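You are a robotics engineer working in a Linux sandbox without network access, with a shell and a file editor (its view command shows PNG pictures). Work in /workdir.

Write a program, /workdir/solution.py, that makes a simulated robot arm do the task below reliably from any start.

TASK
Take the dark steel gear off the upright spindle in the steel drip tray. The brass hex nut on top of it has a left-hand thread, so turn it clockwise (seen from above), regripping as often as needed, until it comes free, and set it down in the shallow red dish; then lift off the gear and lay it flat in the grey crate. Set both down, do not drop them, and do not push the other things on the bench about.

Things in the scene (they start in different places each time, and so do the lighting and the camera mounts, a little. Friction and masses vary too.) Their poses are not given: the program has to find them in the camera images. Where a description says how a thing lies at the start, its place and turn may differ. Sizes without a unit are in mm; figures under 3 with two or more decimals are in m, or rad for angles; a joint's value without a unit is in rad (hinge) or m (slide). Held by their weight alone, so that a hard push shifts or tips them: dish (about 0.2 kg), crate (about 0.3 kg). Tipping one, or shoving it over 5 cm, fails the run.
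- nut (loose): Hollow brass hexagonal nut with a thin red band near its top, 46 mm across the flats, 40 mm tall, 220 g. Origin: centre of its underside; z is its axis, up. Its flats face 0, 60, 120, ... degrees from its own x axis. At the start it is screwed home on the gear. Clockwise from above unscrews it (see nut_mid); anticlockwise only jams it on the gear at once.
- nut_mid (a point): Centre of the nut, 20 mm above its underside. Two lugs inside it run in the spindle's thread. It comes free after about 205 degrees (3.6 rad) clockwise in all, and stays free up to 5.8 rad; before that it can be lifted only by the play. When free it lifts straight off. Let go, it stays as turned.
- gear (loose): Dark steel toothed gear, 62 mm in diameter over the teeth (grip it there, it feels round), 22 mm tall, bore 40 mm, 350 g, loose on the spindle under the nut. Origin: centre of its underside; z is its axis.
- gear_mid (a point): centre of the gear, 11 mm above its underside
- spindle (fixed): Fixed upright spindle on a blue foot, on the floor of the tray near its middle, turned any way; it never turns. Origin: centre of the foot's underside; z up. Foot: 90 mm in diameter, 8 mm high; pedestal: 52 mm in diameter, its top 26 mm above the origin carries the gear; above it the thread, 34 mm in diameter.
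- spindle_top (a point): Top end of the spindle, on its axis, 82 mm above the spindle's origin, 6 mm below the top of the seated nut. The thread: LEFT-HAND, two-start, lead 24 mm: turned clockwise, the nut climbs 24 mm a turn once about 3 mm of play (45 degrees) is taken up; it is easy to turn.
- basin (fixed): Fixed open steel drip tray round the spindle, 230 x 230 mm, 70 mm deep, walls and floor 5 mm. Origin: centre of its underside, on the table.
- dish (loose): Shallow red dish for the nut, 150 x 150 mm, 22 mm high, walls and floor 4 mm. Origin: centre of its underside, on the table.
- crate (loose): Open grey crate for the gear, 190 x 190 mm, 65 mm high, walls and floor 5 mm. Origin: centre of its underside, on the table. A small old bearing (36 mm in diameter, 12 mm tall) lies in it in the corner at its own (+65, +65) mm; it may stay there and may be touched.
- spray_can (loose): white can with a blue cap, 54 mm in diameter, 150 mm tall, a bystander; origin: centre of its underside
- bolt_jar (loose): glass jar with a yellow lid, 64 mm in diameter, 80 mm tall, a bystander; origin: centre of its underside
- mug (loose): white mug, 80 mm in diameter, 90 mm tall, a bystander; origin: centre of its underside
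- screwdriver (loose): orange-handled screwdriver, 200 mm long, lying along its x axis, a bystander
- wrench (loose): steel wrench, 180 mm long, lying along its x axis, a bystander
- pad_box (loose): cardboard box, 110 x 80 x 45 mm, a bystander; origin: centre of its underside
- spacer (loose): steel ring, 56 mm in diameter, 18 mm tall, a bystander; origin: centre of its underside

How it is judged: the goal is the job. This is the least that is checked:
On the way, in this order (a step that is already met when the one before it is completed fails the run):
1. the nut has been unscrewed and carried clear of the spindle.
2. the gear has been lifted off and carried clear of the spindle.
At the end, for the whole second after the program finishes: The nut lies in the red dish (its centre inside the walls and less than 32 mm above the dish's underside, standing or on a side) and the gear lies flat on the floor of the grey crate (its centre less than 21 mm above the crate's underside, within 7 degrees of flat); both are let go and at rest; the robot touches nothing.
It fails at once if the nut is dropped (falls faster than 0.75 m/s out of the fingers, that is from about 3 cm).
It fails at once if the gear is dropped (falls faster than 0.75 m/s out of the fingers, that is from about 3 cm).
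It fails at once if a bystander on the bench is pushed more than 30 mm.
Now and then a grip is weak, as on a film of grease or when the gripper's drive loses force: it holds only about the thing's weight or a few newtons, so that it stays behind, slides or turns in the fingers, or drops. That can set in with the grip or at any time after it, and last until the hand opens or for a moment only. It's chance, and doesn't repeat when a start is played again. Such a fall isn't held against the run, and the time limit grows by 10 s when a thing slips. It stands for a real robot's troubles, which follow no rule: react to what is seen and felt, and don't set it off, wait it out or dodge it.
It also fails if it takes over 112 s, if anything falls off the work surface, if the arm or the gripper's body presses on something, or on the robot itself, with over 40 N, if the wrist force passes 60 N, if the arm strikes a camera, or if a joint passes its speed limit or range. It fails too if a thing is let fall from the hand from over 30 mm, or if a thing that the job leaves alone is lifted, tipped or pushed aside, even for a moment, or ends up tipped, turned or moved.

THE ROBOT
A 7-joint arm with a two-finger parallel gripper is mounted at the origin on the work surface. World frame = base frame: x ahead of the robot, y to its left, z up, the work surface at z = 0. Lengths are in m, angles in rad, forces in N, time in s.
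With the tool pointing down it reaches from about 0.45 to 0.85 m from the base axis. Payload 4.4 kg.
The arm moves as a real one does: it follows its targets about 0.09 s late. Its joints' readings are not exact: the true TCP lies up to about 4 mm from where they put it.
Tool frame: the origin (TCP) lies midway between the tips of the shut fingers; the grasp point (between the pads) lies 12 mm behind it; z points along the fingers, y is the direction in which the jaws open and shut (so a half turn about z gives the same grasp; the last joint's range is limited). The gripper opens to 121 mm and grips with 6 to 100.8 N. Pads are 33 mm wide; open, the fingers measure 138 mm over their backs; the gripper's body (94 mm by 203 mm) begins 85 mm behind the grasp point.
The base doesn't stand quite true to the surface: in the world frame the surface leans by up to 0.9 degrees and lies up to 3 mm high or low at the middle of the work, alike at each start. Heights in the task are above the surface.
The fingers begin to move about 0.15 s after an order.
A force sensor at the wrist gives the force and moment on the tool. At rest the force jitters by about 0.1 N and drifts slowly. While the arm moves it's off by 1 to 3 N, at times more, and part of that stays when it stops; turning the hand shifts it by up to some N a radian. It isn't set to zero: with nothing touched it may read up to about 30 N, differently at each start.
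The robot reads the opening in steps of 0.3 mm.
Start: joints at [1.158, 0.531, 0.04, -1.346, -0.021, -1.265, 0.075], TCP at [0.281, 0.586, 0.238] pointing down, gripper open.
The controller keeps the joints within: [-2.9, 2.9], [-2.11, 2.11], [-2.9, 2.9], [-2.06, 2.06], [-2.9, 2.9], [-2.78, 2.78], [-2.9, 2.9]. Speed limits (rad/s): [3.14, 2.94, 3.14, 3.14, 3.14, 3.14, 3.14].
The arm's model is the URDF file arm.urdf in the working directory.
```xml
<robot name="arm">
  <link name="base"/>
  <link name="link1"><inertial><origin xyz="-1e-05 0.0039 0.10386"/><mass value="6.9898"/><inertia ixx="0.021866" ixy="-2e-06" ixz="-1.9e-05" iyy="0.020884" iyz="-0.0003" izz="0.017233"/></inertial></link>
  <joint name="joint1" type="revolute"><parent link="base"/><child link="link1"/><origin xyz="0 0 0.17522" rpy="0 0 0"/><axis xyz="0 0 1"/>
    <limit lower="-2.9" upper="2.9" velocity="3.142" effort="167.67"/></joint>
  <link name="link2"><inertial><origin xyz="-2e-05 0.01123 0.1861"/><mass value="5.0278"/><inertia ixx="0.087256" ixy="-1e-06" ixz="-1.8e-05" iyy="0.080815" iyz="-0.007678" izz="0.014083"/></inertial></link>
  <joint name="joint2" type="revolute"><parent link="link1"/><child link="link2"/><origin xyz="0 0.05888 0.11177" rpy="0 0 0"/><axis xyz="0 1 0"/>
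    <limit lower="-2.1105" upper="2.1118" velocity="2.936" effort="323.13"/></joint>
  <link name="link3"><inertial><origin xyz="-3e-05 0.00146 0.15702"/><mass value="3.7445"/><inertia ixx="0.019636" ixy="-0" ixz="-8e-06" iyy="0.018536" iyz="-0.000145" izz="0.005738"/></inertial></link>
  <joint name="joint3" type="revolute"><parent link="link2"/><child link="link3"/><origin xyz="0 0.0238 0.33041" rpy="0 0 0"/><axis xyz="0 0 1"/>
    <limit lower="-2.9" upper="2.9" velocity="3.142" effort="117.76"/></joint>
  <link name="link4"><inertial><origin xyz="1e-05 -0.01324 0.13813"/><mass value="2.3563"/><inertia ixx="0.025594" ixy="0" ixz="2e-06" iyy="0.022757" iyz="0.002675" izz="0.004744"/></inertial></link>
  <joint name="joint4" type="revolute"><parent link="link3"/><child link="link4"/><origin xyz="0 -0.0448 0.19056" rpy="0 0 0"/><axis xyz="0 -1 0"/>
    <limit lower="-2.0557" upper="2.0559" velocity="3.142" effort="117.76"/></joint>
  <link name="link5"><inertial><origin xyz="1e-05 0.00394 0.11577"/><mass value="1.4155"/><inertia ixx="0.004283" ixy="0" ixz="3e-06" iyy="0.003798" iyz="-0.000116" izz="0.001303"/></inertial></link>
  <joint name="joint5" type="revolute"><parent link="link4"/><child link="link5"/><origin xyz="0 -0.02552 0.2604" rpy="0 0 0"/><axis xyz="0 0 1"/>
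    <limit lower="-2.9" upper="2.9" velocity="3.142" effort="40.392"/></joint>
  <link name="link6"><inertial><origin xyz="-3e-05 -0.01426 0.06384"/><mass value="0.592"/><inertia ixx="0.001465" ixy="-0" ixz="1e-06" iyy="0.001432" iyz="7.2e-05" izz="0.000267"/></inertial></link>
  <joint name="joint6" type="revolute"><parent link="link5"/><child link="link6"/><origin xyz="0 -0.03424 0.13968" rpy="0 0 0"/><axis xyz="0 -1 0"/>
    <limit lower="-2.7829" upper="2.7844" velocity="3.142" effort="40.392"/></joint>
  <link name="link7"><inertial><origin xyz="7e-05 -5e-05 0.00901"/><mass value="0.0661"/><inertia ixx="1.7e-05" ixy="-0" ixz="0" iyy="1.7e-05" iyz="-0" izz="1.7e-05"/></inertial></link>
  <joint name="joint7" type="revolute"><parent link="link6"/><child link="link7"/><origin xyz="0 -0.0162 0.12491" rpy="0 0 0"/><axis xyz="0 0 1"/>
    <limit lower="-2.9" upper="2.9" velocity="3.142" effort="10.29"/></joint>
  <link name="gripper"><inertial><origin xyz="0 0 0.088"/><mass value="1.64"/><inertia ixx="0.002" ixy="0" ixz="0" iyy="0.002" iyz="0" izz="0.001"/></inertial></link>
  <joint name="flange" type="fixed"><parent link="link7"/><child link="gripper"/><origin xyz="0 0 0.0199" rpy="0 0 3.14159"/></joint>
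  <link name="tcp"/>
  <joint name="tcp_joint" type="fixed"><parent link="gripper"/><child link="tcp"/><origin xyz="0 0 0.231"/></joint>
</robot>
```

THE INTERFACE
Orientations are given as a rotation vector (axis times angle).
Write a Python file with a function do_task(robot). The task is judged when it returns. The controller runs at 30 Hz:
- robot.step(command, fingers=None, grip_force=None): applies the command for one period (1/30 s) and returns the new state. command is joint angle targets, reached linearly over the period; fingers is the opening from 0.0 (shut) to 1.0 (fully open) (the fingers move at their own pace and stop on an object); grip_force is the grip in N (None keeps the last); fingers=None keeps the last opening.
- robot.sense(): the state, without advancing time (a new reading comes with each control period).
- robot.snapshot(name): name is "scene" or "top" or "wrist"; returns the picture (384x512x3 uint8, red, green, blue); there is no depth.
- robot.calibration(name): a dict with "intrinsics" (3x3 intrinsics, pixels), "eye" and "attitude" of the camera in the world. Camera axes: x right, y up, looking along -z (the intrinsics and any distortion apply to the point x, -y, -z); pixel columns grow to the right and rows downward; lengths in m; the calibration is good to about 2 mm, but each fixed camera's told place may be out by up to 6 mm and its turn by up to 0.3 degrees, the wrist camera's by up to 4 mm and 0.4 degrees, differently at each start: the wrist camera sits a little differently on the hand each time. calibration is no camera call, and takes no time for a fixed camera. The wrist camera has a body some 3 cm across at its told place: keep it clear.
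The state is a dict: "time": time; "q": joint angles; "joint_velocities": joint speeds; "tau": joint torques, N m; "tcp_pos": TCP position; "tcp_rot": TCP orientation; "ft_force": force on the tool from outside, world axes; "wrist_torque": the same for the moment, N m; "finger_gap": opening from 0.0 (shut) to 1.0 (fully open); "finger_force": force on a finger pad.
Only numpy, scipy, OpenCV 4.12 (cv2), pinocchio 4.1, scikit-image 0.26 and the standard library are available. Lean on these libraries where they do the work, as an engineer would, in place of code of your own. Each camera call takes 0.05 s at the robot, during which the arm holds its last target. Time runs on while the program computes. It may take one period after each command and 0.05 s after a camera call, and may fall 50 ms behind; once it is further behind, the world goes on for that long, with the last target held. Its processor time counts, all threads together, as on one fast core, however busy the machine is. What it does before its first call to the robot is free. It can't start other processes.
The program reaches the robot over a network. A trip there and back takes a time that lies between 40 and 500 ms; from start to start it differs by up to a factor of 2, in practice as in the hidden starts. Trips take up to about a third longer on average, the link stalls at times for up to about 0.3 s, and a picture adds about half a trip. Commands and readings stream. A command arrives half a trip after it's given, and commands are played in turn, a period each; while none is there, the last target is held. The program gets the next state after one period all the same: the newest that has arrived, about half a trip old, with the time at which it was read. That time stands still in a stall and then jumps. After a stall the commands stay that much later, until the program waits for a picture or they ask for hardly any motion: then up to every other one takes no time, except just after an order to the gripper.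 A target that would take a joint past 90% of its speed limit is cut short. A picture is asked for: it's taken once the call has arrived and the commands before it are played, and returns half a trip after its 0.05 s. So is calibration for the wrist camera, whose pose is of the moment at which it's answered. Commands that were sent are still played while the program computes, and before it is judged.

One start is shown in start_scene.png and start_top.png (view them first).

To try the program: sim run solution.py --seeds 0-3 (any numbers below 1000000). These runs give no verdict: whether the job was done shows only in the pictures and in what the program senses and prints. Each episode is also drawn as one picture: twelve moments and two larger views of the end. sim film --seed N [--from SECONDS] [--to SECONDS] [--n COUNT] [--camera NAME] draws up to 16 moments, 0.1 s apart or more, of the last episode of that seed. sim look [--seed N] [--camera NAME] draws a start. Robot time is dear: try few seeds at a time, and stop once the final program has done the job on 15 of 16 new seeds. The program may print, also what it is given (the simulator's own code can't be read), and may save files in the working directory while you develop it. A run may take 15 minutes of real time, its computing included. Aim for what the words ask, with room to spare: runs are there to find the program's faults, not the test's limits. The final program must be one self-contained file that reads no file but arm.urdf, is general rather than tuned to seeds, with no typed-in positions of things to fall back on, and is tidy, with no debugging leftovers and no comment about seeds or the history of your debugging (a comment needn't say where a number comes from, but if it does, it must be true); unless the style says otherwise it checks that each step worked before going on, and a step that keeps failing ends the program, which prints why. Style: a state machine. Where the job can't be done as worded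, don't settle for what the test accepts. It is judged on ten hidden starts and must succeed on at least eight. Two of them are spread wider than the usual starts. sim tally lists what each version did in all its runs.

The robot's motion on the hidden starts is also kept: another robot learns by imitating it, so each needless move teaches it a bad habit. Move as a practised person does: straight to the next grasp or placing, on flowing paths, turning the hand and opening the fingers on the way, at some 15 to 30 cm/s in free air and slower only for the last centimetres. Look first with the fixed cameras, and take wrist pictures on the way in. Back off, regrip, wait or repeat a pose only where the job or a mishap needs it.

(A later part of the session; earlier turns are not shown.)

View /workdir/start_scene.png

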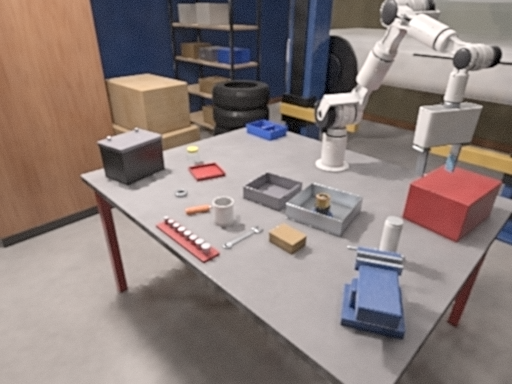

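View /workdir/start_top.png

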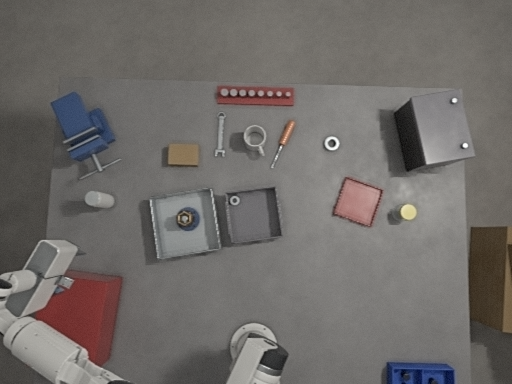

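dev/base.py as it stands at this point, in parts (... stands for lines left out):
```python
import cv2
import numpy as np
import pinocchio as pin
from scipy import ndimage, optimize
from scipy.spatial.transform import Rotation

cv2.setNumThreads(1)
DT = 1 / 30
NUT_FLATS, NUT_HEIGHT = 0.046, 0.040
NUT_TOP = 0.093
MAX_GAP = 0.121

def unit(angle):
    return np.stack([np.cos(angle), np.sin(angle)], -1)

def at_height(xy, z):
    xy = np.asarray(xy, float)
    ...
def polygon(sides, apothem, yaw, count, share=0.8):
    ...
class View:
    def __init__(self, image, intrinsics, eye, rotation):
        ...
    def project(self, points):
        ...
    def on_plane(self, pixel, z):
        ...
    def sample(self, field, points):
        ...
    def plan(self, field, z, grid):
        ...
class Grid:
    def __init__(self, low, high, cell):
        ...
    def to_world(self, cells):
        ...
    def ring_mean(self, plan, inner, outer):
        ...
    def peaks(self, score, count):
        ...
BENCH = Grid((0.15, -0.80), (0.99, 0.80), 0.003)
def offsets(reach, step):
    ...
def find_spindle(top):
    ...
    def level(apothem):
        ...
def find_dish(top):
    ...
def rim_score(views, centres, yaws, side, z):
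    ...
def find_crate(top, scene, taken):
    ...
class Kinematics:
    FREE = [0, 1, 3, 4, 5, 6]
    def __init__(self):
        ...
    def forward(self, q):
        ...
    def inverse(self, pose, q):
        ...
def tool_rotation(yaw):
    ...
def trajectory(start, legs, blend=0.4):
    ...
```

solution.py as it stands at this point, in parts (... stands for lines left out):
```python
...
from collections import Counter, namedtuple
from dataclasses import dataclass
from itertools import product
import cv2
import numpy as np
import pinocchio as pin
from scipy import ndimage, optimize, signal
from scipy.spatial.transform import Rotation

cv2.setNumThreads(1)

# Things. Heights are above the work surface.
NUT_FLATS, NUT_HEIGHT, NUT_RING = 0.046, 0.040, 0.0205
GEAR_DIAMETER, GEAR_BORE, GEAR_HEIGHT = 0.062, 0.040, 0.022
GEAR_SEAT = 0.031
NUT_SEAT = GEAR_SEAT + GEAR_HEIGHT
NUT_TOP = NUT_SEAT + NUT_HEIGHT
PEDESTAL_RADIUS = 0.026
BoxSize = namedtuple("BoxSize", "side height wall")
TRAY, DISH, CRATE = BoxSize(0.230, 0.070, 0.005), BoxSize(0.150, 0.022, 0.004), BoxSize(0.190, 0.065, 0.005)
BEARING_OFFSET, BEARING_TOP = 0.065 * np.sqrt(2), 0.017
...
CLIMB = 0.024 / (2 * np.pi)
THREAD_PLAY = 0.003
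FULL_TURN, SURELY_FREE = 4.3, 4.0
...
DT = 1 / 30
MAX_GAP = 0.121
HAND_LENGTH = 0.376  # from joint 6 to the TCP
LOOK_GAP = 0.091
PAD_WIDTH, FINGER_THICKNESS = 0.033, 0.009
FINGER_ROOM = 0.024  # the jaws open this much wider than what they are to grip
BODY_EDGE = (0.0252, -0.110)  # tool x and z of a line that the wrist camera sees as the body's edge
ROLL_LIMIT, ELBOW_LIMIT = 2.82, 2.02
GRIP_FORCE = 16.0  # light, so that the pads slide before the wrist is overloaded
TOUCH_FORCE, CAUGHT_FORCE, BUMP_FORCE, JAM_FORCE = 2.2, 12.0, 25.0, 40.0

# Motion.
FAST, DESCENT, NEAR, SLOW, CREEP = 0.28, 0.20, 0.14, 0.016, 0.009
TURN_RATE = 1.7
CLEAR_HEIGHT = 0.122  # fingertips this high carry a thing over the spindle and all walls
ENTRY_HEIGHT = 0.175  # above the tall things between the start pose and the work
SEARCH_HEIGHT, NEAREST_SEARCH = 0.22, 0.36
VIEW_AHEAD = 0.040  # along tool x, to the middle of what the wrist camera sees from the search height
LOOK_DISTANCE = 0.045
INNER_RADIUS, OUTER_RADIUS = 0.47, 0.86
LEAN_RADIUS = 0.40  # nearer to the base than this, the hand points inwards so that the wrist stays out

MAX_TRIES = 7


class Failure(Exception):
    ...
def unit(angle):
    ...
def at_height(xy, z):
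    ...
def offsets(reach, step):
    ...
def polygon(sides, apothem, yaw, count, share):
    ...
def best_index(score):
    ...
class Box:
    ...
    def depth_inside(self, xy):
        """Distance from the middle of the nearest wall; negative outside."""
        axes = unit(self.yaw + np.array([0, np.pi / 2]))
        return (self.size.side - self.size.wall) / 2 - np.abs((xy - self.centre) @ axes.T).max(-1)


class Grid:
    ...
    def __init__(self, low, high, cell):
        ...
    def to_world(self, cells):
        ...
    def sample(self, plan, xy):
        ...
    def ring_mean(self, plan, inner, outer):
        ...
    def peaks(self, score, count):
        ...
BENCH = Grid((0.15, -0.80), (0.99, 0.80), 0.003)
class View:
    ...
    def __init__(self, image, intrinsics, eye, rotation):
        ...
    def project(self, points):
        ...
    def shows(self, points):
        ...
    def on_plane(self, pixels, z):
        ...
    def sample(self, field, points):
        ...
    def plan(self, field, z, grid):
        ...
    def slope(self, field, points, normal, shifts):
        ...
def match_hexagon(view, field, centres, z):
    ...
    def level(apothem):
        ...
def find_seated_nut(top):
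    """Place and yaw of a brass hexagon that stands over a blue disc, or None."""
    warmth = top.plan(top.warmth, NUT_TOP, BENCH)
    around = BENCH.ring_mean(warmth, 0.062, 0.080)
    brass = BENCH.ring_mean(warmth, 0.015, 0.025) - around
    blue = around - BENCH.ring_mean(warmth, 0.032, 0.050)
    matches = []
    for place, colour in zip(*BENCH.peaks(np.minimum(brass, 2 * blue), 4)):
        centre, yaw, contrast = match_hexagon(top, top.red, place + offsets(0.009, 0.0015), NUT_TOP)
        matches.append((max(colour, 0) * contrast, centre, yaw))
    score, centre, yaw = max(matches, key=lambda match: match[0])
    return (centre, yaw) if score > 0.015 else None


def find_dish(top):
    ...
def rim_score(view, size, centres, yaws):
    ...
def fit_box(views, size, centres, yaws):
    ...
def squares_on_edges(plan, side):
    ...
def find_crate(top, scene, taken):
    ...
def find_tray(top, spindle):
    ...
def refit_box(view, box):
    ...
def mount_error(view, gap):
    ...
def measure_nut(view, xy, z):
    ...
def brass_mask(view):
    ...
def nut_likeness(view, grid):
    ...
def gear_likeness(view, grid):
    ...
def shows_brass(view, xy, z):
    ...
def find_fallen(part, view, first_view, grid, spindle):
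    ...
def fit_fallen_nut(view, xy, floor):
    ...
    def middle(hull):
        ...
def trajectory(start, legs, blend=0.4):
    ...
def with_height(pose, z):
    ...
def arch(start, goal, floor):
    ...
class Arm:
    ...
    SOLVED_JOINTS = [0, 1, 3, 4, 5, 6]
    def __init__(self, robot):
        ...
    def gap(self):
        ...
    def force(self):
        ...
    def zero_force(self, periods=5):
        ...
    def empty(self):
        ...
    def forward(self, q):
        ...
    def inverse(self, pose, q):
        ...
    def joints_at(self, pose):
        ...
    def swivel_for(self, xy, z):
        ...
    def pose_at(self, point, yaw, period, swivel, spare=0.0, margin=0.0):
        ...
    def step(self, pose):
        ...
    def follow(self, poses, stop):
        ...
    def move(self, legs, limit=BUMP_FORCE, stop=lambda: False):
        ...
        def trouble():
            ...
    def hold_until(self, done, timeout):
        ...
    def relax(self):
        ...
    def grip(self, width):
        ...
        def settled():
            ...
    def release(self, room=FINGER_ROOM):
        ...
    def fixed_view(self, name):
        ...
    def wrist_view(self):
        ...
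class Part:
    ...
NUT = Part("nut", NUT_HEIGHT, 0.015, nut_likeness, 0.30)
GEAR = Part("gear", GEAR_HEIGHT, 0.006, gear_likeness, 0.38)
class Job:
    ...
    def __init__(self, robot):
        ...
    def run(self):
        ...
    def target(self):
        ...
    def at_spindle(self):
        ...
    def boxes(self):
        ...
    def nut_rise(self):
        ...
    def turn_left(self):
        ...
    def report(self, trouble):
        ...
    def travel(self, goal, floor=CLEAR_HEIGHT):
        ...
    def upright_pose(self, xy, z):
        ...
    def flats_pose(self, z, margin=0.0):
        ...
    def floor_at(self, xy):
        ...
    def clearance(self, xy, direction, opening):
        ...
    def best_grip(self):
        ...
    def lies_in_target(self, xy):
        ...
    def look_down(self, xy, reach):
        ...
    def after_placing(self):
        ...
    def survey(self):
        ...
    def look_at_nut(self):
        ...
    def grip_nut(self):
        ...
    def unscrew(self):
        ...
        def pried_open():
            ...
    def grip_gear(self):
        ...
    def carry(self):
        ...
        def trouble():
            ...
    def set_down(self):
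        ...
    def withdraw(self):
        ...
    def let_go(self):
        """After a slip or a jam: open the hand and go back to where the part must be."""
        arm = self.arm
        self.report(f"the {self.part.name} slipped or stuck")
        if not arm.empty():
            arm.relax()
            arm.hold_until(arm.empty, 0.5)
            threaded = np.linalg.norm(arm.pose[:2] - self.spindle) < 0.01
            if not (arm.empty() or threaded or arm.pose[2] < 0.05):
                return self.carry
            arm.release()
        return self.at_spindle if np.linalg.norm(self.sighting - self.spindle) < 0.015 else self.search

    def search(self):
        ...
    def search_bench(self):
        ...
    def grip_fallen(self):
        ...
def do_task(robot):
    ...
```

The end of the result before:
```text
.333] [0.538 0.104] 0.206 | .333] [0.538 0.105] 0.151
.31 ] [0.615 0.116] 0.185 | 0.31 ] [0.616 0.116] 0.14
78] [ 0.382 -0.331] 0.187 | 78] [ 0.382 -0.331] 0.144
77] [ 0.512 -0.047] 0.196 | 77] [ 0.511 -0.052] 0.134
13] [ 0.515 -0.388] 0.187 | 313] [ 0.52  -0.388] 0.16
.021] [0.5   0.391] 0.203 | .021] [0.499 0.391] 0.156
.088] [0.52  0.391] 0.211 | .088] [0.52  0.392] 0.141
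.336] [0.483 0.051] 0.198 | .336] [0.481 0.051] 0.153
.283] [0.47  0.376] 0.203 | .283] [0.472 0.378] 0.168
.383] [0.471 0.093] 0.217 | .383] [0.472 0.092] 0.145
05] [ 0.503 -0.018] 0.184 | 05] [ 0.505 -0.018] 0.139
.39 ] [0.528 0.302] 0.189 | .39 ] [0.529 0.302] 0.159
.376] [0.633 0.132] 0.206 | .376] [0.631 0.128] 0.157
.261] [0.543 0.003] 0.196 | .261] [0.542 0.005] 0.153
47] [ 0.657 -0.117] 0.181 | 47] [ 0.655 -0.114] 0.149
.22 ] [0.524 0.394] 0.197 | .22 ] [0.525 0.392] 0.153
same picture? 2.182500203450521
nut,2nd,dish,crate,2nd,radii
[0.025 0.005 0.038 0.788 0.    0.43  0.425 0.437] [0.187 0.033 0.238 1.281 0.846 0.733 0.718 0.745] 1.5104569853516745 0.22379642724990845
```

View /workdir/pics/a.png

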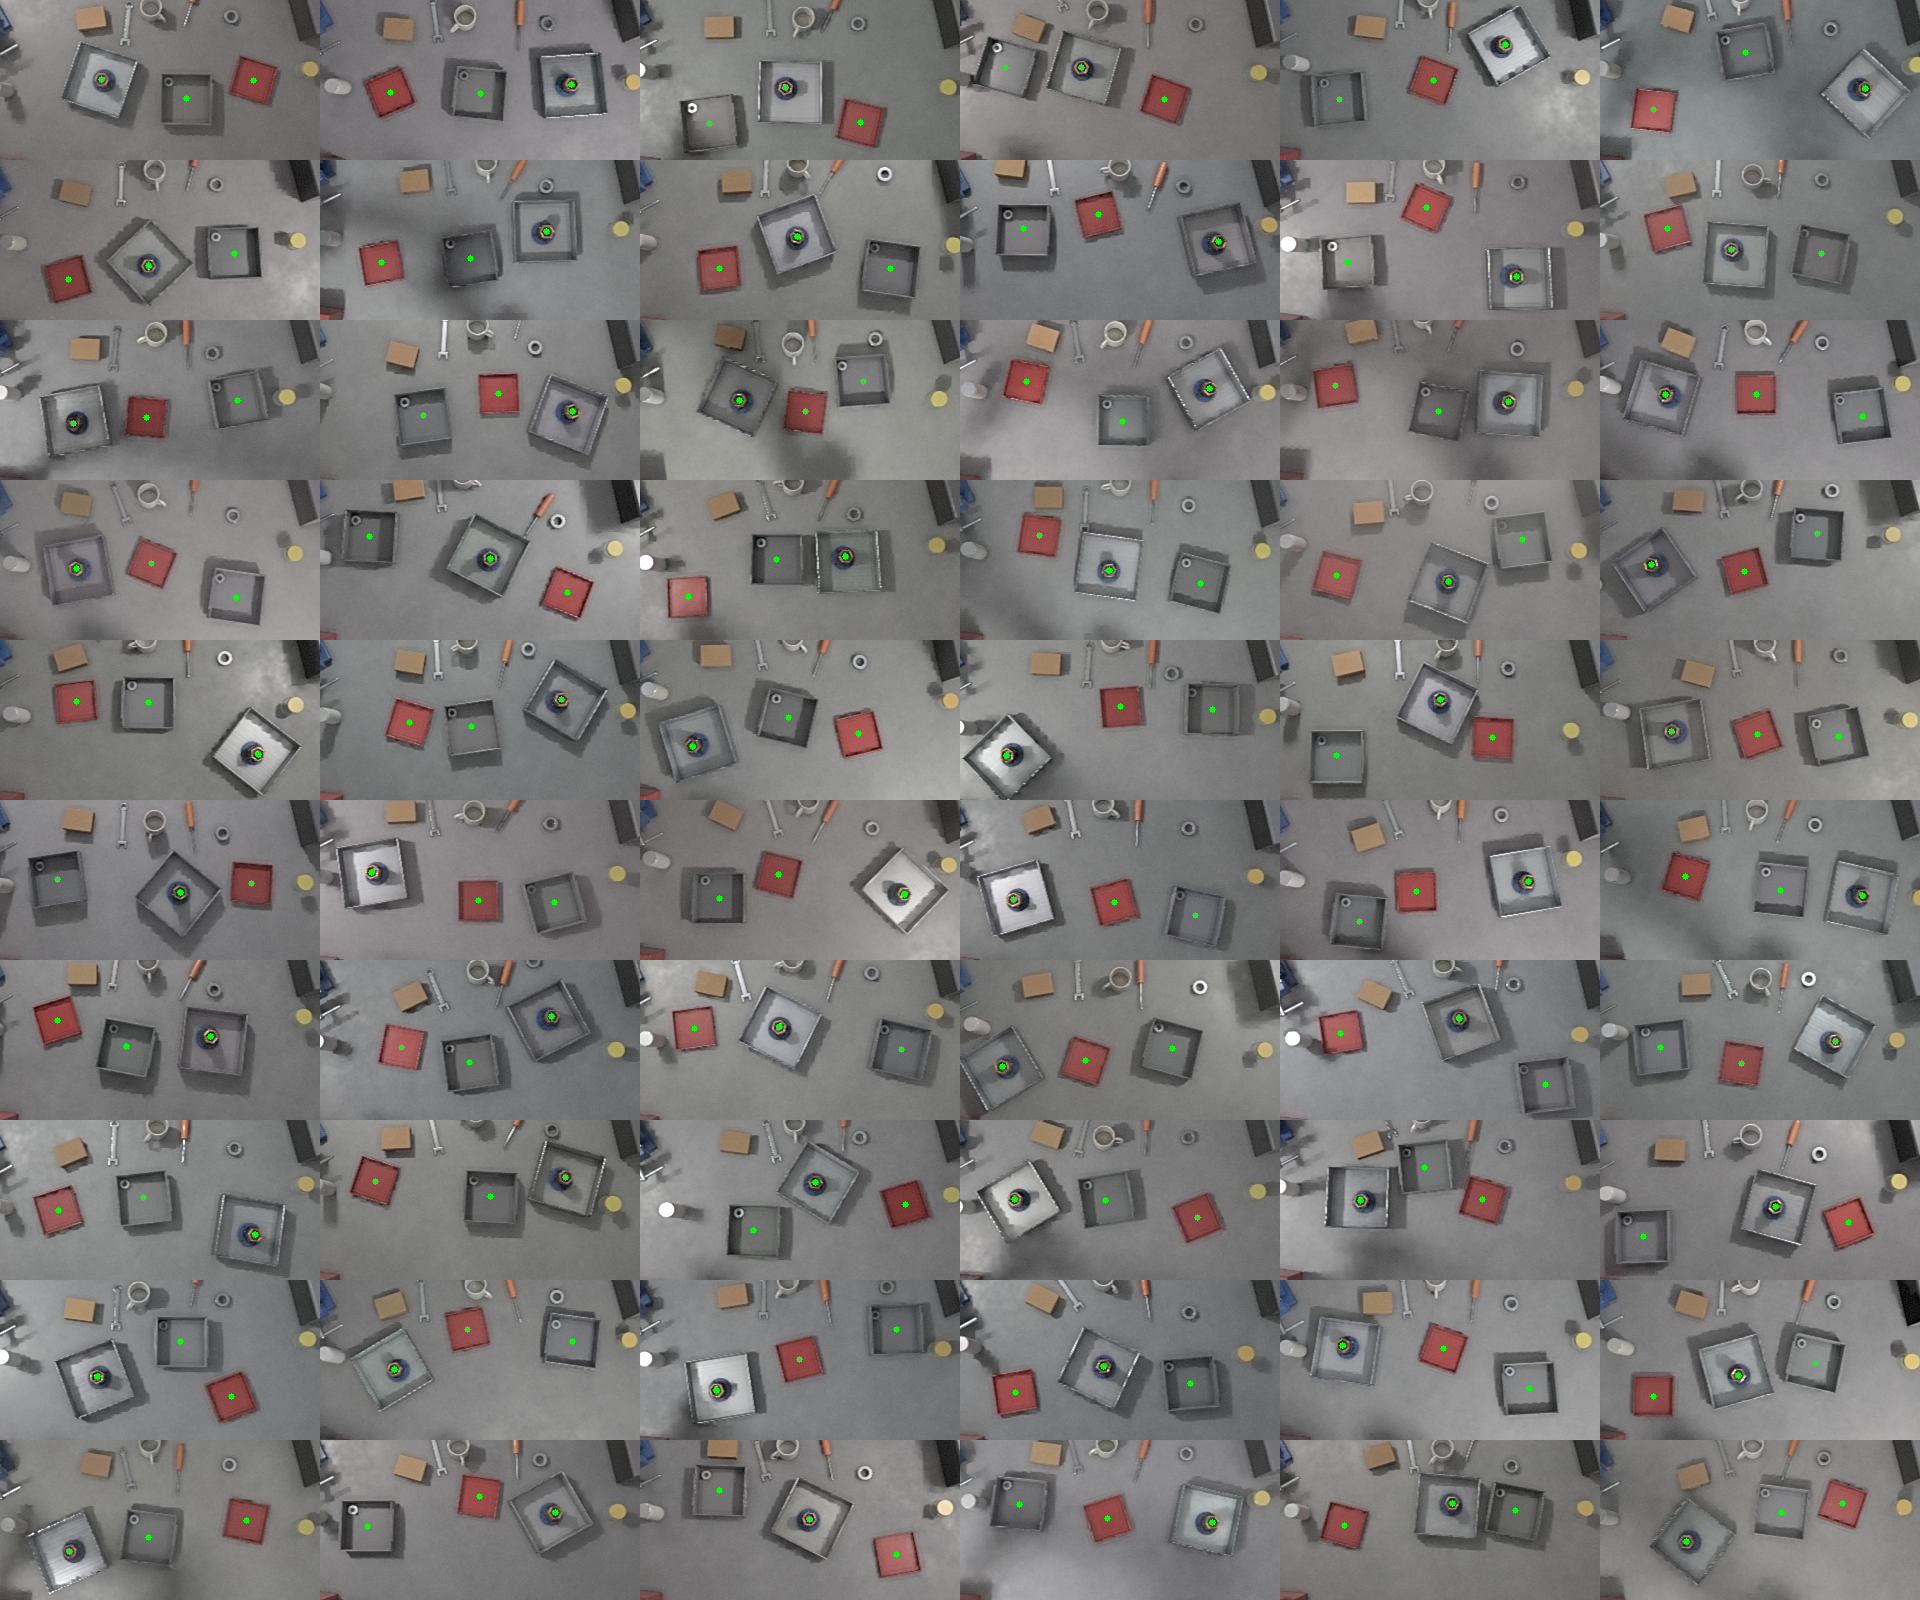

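```bash
cd /workdir; python3 - <<'E'
exec(open('dev/ed.py').read())
rep("matches.append((max(colour, 0) * contrast, centre, yaw))","reachable = np.linalg.norm(centre) < OUTER_RADIUS\n        matches.append((reachable * max(colour, 0) * contrast, centre, yaw))")
rep("if score > 0.015 else","if score > 0.010 else")
rep("NUT_FLATS, NUT_HEIGHT, NUT_RING = 0.046, 0.040, 0.0205\n","NUT_FLATS, NUT_HEIGHT = 0.046, 0.040\nNUT_RING = 0.0205  # from the nut's axis to the middle of its wall\n")
rep("LOOK_DISTANCE = 0.045\n","LOOK_DISTANCE = 0.045  # of the fingertips above the nut for the wrist picture\n")
rep("ROLL_LIMIT, ELBOW_LIMIT = 2.82, 2.02\n","ROLL_LIMIT, ELBOW_LIMIT = 2.82, 2.02  # joints 7 and 4, short of their ranges\n")
rep('"""After a slip or a jam: open the hand and go back to where the part must be."""','"""After a slip or a jam: let go if the part can\'t fall, and turn to where it must be."""')
rep('"""Distance from the middle of the nearest wall; negative outside."""','"""Distance from the centre line of the nearest wall; negative outside."""')
save()
E
sed -i 's/score > 0.015/score > 0.010/g' dev/t9.py; python3 dev/t9.py; awk 'length>120' solution.py; sim run solution.py --seeds 100-107
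```

```text
same picture? 2.182500203450521
nut,2nd,dish,crate,2nd,radii
[0.025 0.    0.038 0.788 0.    0.43  0.425 0.437] [0.187 0.016 0.238 1.281 0.846 0.733 0.718 0.745] 8.083136272428558 0.22379642724990845
seed 100: ran (27.73 s, 0.17 s of it while the program computed)
  peaks (forces smoothed over 0.04 s; joint_speed as a share of its limit): {'wrist_N': 21.91, 'joint_speed': 0.54}
  printed:
    done: the nut is in the dish and the gear in the crate
seed 101: ran (27.61 s, 0.18 s of it while the program computed)
  peaks (forces smoothed over 0.04 s; joint_speed as a share of its limit): {'wrist_N': 22.52, 'joint_speed': 0.54}
  printed:
    done: the nut is in the dish and the gear in the crate
seed 102: ran (27.08 s, 0.19 s of it while the program computed)
  peaks (forces smoothed over 0.04 s; joint_speed as a share of its limit): {'wrist_N': 23.49, 'joint_speed': 0.54}
  printed:
    done: the nut is in the dish and the gear in the crate
seed 103: ran (27.02 s, 0.17 s of it while the program computed)
  peaks (forces smoothed over 0.04 s; joint_speed as a share of its limit): {'wrist_N': 23.28, 'joint_speed': 0.54}
  printed:
    done: the nut is in the dish and the gear in the crate
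seed 104: ran (25.58 s, 0.15 s of it while the program computed)
  peaks (forces smoothed over 0.04 s; joint_speed as a share of its limit): {'wrist_N': 22.77, 'joint_speed': 0.54}
  printed:
    done: the nut is in the dish and the gear in the crate
seed 105: ran (25.28 s, 0.14 s of it while the program computed)
  peaks (forces smoothed over 0.04 s; joint_speed as a share of its limit): {'wrist_N': 23.53, 'joint_speed': 0.55}
  printed:
    done: the nut is in the dish and the gear in the crate
seed 106: ran (27.94 s, 0.14 s of it while the program computed)
  peaks (forces smoothed over 0.04 s; joint_speed as a share of its limit): {'wrist_N': 24.34, 'joint_speed': 0.54}
  printed:
    done: the nut is in the dish and the gear in the crate
seed 107: ran (27.25 s, 0.14 s of it while the program computed)
  peaks (forces smoothed over 0.04 s; joint_speed as a share of its limit): {'wrist_N': 25.93, 'joint_speed': 0.55}
  printed:
    done: the nut is in the dish and the gear in the crate
seed 100 drawn, picture: /workdir/pics/film_66_100.png
seed 101 drawn, picture: /workdir/pics/film_66_101.png
seed 102 drawn, picture: /workdir/pics/film_66_102.png
seed 103 drawn, picture: /workdir/pics/film_66_103.png
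seed 104 drawn, picture: /workdir/pics/film_66_104.png
seed 105 drawn, picture: /workdir/pics/film_66_105.png
seed 106 drawn, picture: /workdir/pics/film_66_106.png
seed 107 drawn, picture: /workdir/pics/film_66_107.png
8 run
```

```bash
cd /workdir; sim run solution.py --seeds 108-115; sim tally | tail -1; python3 - <<'E'
import cv2,glob,numpy as np
for name,rng in(('a',range(100,108)),('b',range(108,116))):
    o=[cv2.resize(cv2.imread(glob.glob(f'pics/film_*_{s}.png')[0])[-450:],None,fx=.85,fy=.85,interpolation=cv2.INTER_AREA) for s in rng]
    cv2.imwrite(f'pics/{name}.png',np.vstack([np.hstack(o[i:i+2]) for i in range(0,8,2)]))
E
```

View /workdir/pics/a.png

View /workdir/pics/b.png

```text
seed 108: ran (30.57 s, 0.17 s of it while the program computed)
  peaks (forces smoothed over 0.04 s; joint_speed as a share of its limit): {'wrist_N': 25.08, 'joint_speed': 0.54}
  printed:
    21.5 s: the gear slipped or stuck
    done: the nut is in the dish and the gear in the crate
seed 109: ran (26.81 s, 0.19 s of it while the program computed)
  peaks (forces smoothed over 0.04 s; joint_speed as a share of its limit): {'wrist_N': 21.41, 'joint_speed': 0.54}
  printed:
    done: the nut is in the dish and the gear in the crate
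seed 110: ran (26.26 s, 0.17 s of it while the program computed)
  peaks (forces smoothed over 0.04 s; joint_speed as a share of its limit): {'wrist_N': 21.9, 'joint_speed': 0.54}
  printed:
    done: the nut is in the dish and the gear in the crate
seed 111: ran (26.28 s, 0.17 s of it while the program computed)
  peaks (forces smoothed over 0.04 s; joint_speed as a share of its limit): {'wrist_N': 24.59, 'joint_speed': 0.54}
  printed:
    done: the nut is in the dish and the gear in the crate
seed 112: ran (25.67 s, 0.16 s of it while the program computed)
  peaks (forces smoothed over 0.04 s; joint_speed as a share of its limit): {'wrist_N': 24.4, 'joint_speed': 0.54}
  printed:
    done: the nut is in the dish and the gear in the crate
seed 113: ran (26.52 s, 0.17 s of it while the program computed)
  peaks (forces smoothed over 0.04 s; joint_speed as a share of its limit): {'wrist_N': 22.41, 'joint_speed': 0.54}
  printed:
    done: the nut is in the dish and the gear in the crate
seed 114: ran (25.92 s, 0.17 s of it while the program computed)
  peaks (forces smoothed over 0.04 s; joint_speed as a share of its limit): {'wrist_N': 24.31, 'joint_speed': 0.55}
  printed:
    16.5 s: the gear slipped or stuck
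    done: the nut is in the dish and the gear in the crate
seed 115: ran (25.22 s, 0.16 s of it while the program computed)
  peaks (forces smoothed over 0.04 s; joint_speed as a share of its limit): {'wrist_N': 23.48, 'joint_speed': 0.55}
  printed:
    done: the nut is in the dish and the gear in the crate
seed 108 drawn, picture: /workdir/pics/film_74_108.png
seed 109 drawn, picture: /workdir/pics/film_74_109.png
seed 110 drawn, picture: /workdir/pics/film_74_110.png
seed 111 drawn, picture: /workdir/pics/film_74_111.png
seed 112 drawn, picture: /workdir/pics/film_74_112.png
seed 113 drawn, picture: /workdir/pics/film_74_113.png
seed 114 drawn, picture: /workdir/pics/film_74_114.png
seed 115 drawn, picture: /workdir/pics/film_74_115.png
8 run
version 15, solution.py as it stands: 16 runs, on seeds 100-115; peak wrist force 26 N, highest fall 0 mm, largest shift of a thing to be left alone 0 mm
```

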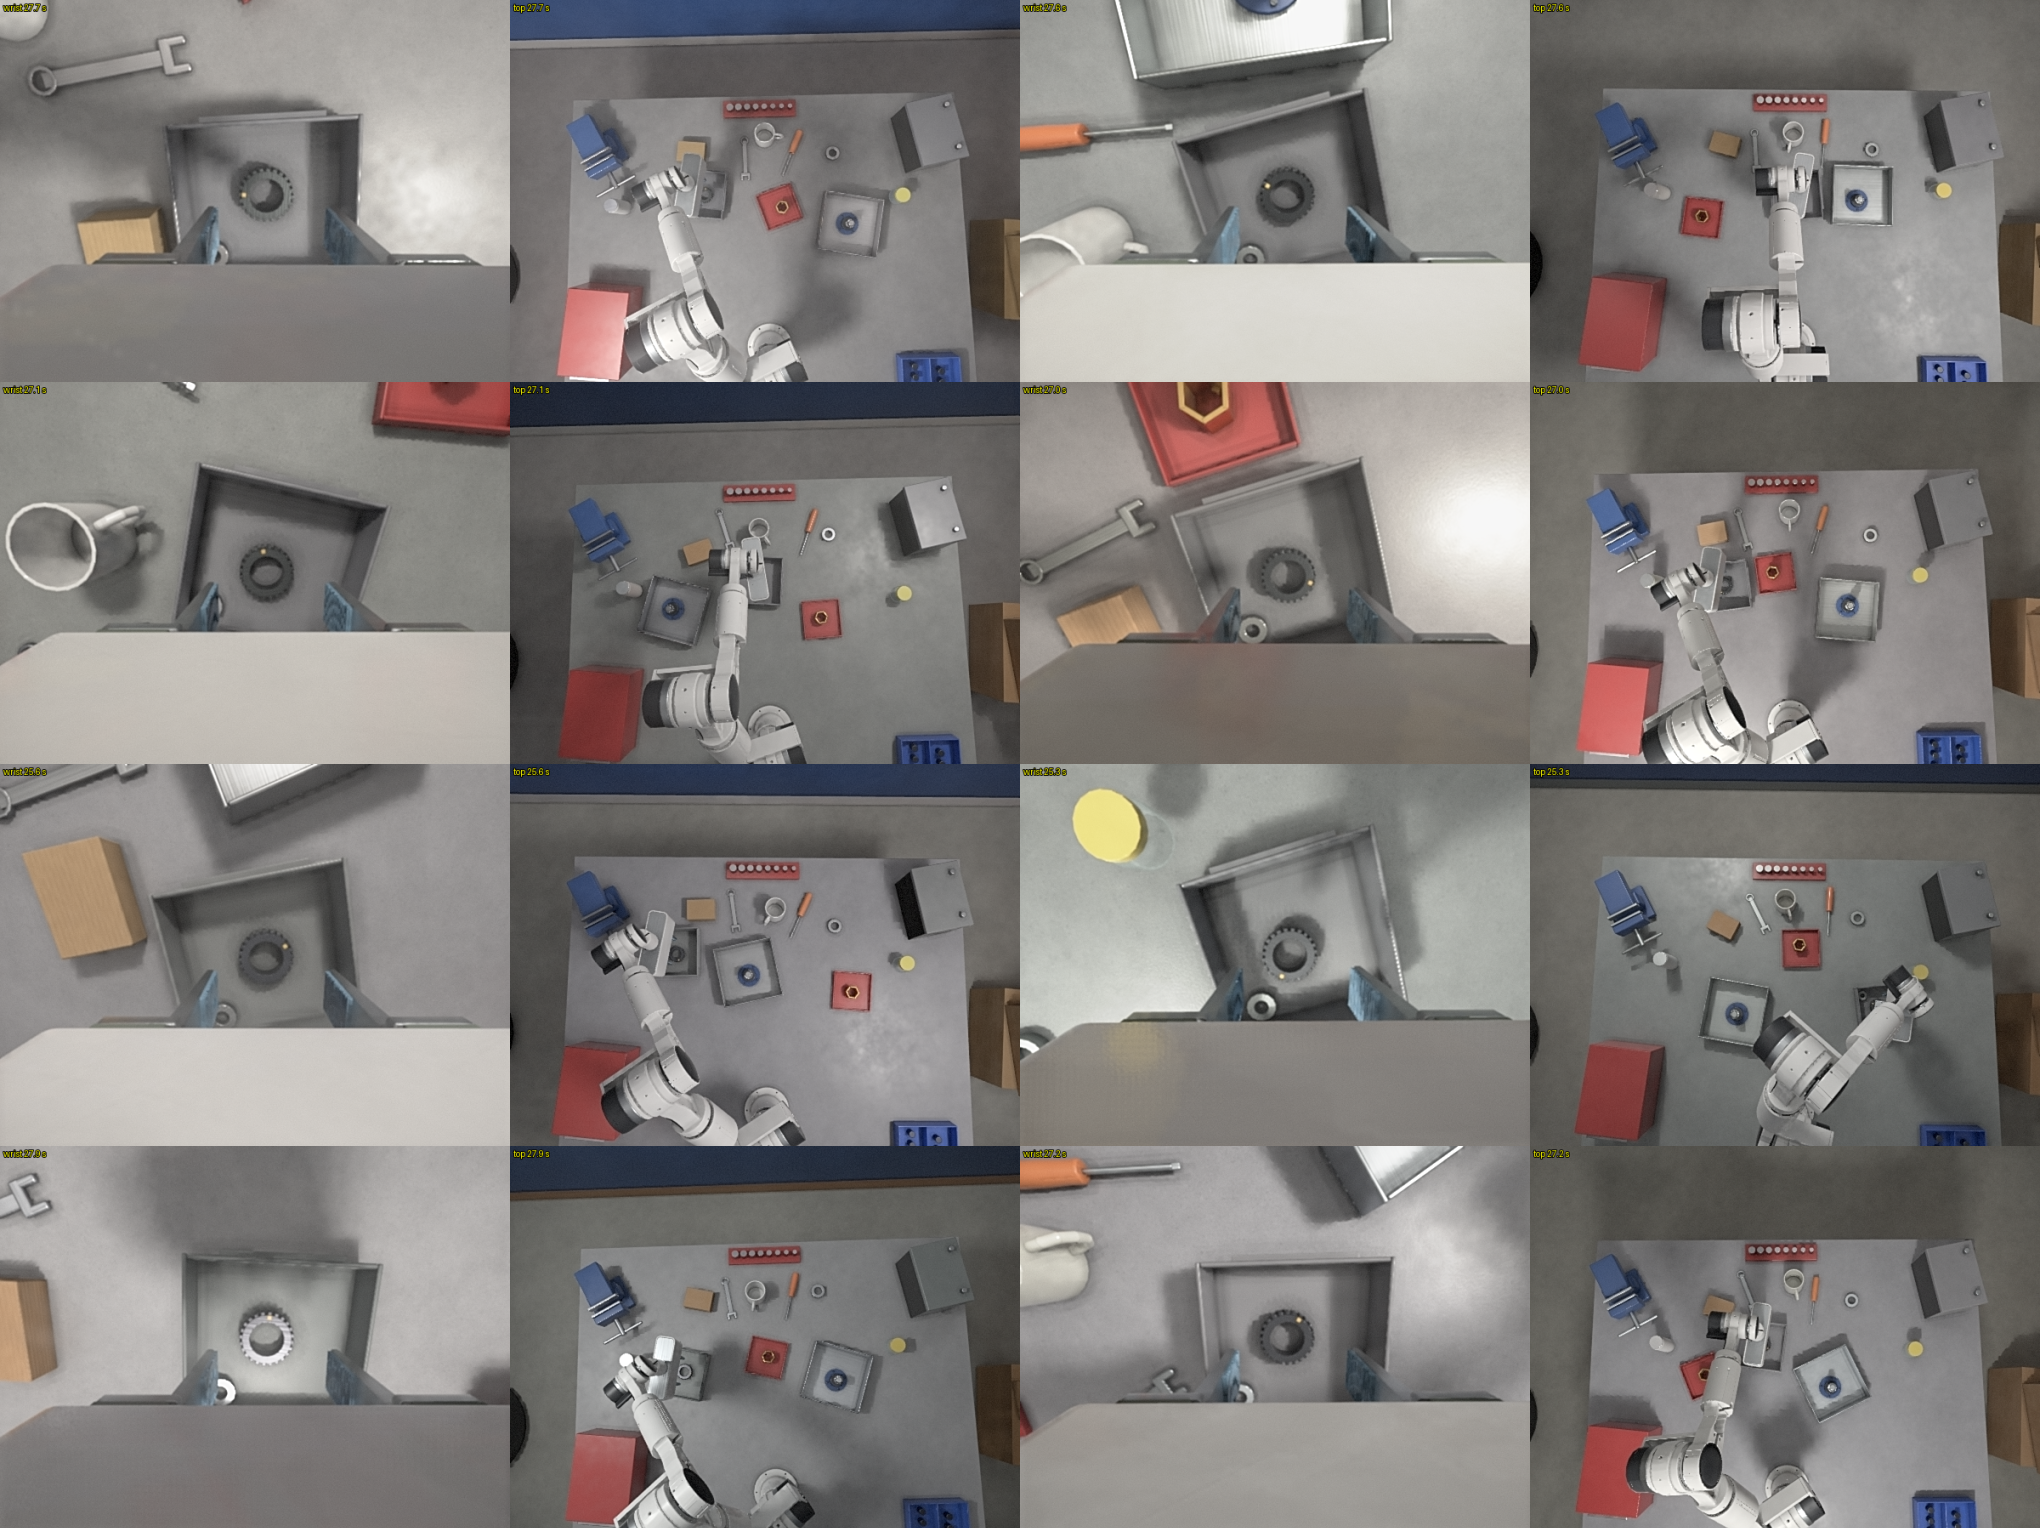

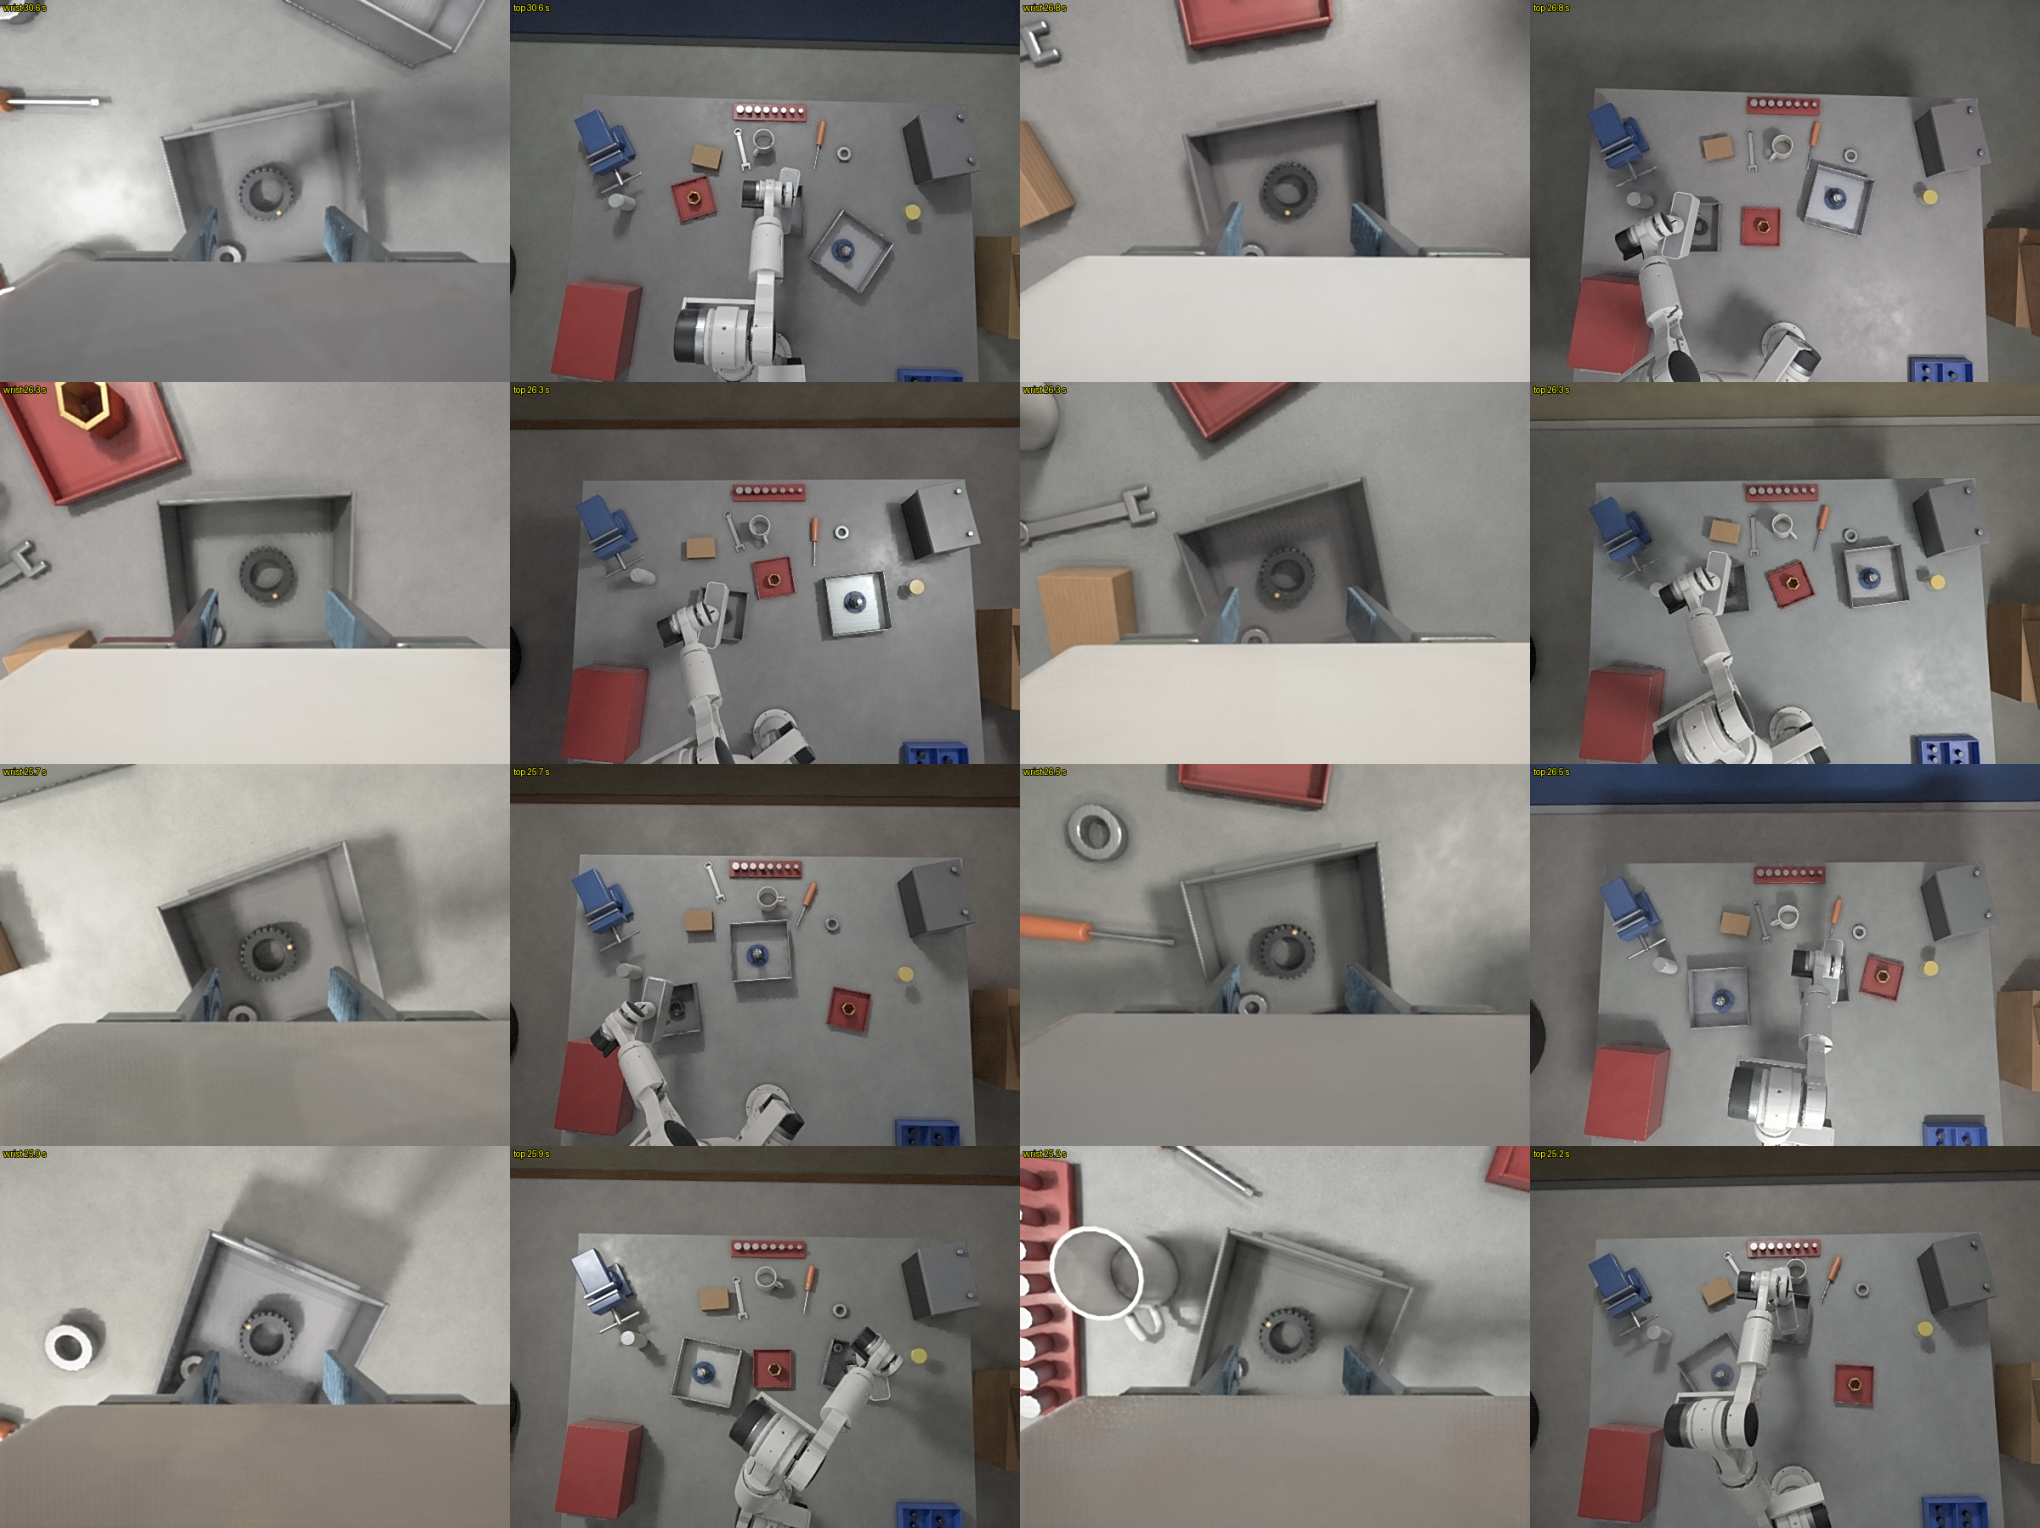

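```bash
cd /workdir; cat > dev/rec.py <<'E'
import sys,pickle; sys.path.insert(0,'.')
from solution import *
d0=pickle.load(open('data/s0.pkl','rb'))
class Fake:
    def __init__(s): s.st=dict(d0['s']);s.Q=[]
    def sense(s): return s.st
    def calibration(s,n): return d0[n+'_cal']
    def step(s,q,fingers=None,grip_force=None):
        a=s.job.arm;s.Q.append(q.copy());w=.046 if s.job.part is NUT else .062
        s.st=dict(s.st,q=q,tcp_pos=a.pose[:3],finger_gap=max(fingers,w/.121),finger_force=16,ft_force=np.zeros(3),time=len(s.Q)/30);return s.st
for k in(421874384,404212732,411095819,423850738,401127582,415602555):
    d=pickle.load(open(f'data/r_{k}.pkl','rb'));top,sc=[View(*d['pics'][i][1]) for i in(0,1)]
    for tag,a in d['pics'][4:]:
        if tag!='search' or abs(a[2][0]-.0767)<.001: continue
        v=View(a[0][:262],*a[1:])
        for part in(NUT,GEAR):
            r=Fake();j=Job(r);r.job=j;j.part=part;j.first_view=top;j.spindle=d['spindle'];j.dish=find_dish(top);j.crate=find_crate(top,sc,[j.spindle,j.dish.centre])
            j.on_spindle=False;j.arm.wrist_view=lambda:v;j.sighting=v.on_plane(np.array([275.,160]),.02)[:2]
            st=j.search;path=[]
            try:
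                while st is not None and st.__name__ in('search','grip_fallen','carry') and len(path)<5: path.append(st.__name__);st=st()
            except Failure as e: path.append(str(e))
            if len(path)>1 or st is None or st.__name__!='search_bench': print(k,part.name,j.sighting.round(3),path,st and st.__name__,np.abs(r.Q).max(0)[[3,6]].round(2))
E
python3 dev/rec.py; rm -rf e1.py looks __pycache__; sim tally | tail -1; ls
```

```text
421874384 nut [0.43  0.333] ['search', 'grip_fallen', 'carry'] set_down [1.93 1.4 ]
421874384 nut [0.43  0.333] ['search', 'grip_fallen', 'carry'] set_down [1.93 1.16]
421874384 gear [0.505 0.082] ['search'] None [1.79 1.22]
404212732 nut [ 0.592 -0.31 ] ['search', 'search', 'grip_fallen', 'carry'] set_down [2.02 2.49]
404212732 nut [ 0.592 -0.31 ] ['search', 'grip_fallen', 'carry'] set_down [2.02 2.49]
411095819 gear [0.528 0.302] ['search', 'grip_fallen', 'carry'] set_down [2.01 1.7 ]
411095819 gear [0.528 0.302] ['search', 'grip_fallen', 'carry'] set_down [2.01 1.64]
423850738 gear [0.633 0.132] ['search', 'grip_fallen', 'carry'] set_down [1.97 1.83]
423850738 gear [0.633 0.132] ['search', 'grip_fallen', 'carry'] set_down [1.98 1.83]
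401127582 nut [0.574 0.336] ['search', 'grip_fallen', 'carry'] set_down [2.   1.72]
401127582 gear [0.48  0.049] ['search', 'grip_fallen', 'carry'] set_down [2.05 1.83]
415602555 nut [0.61  0.211] ['search', 'search'] grip_gear [1.67 1.15]
415602555 gear [ 0.369 -0.338] ['search', 'search', 'grip_fallen', 'carry'] set_down [2.   2.12]
version 15, solution.py as it stands: 16 runs, on seeds 100-115; peak wrist force 26 N, highest fall 0 mm, largest shift of a thing to be left alone 0 mm
arm.urdf
data
dev
pics
solution.py
start_scene.png
start_top.png
```

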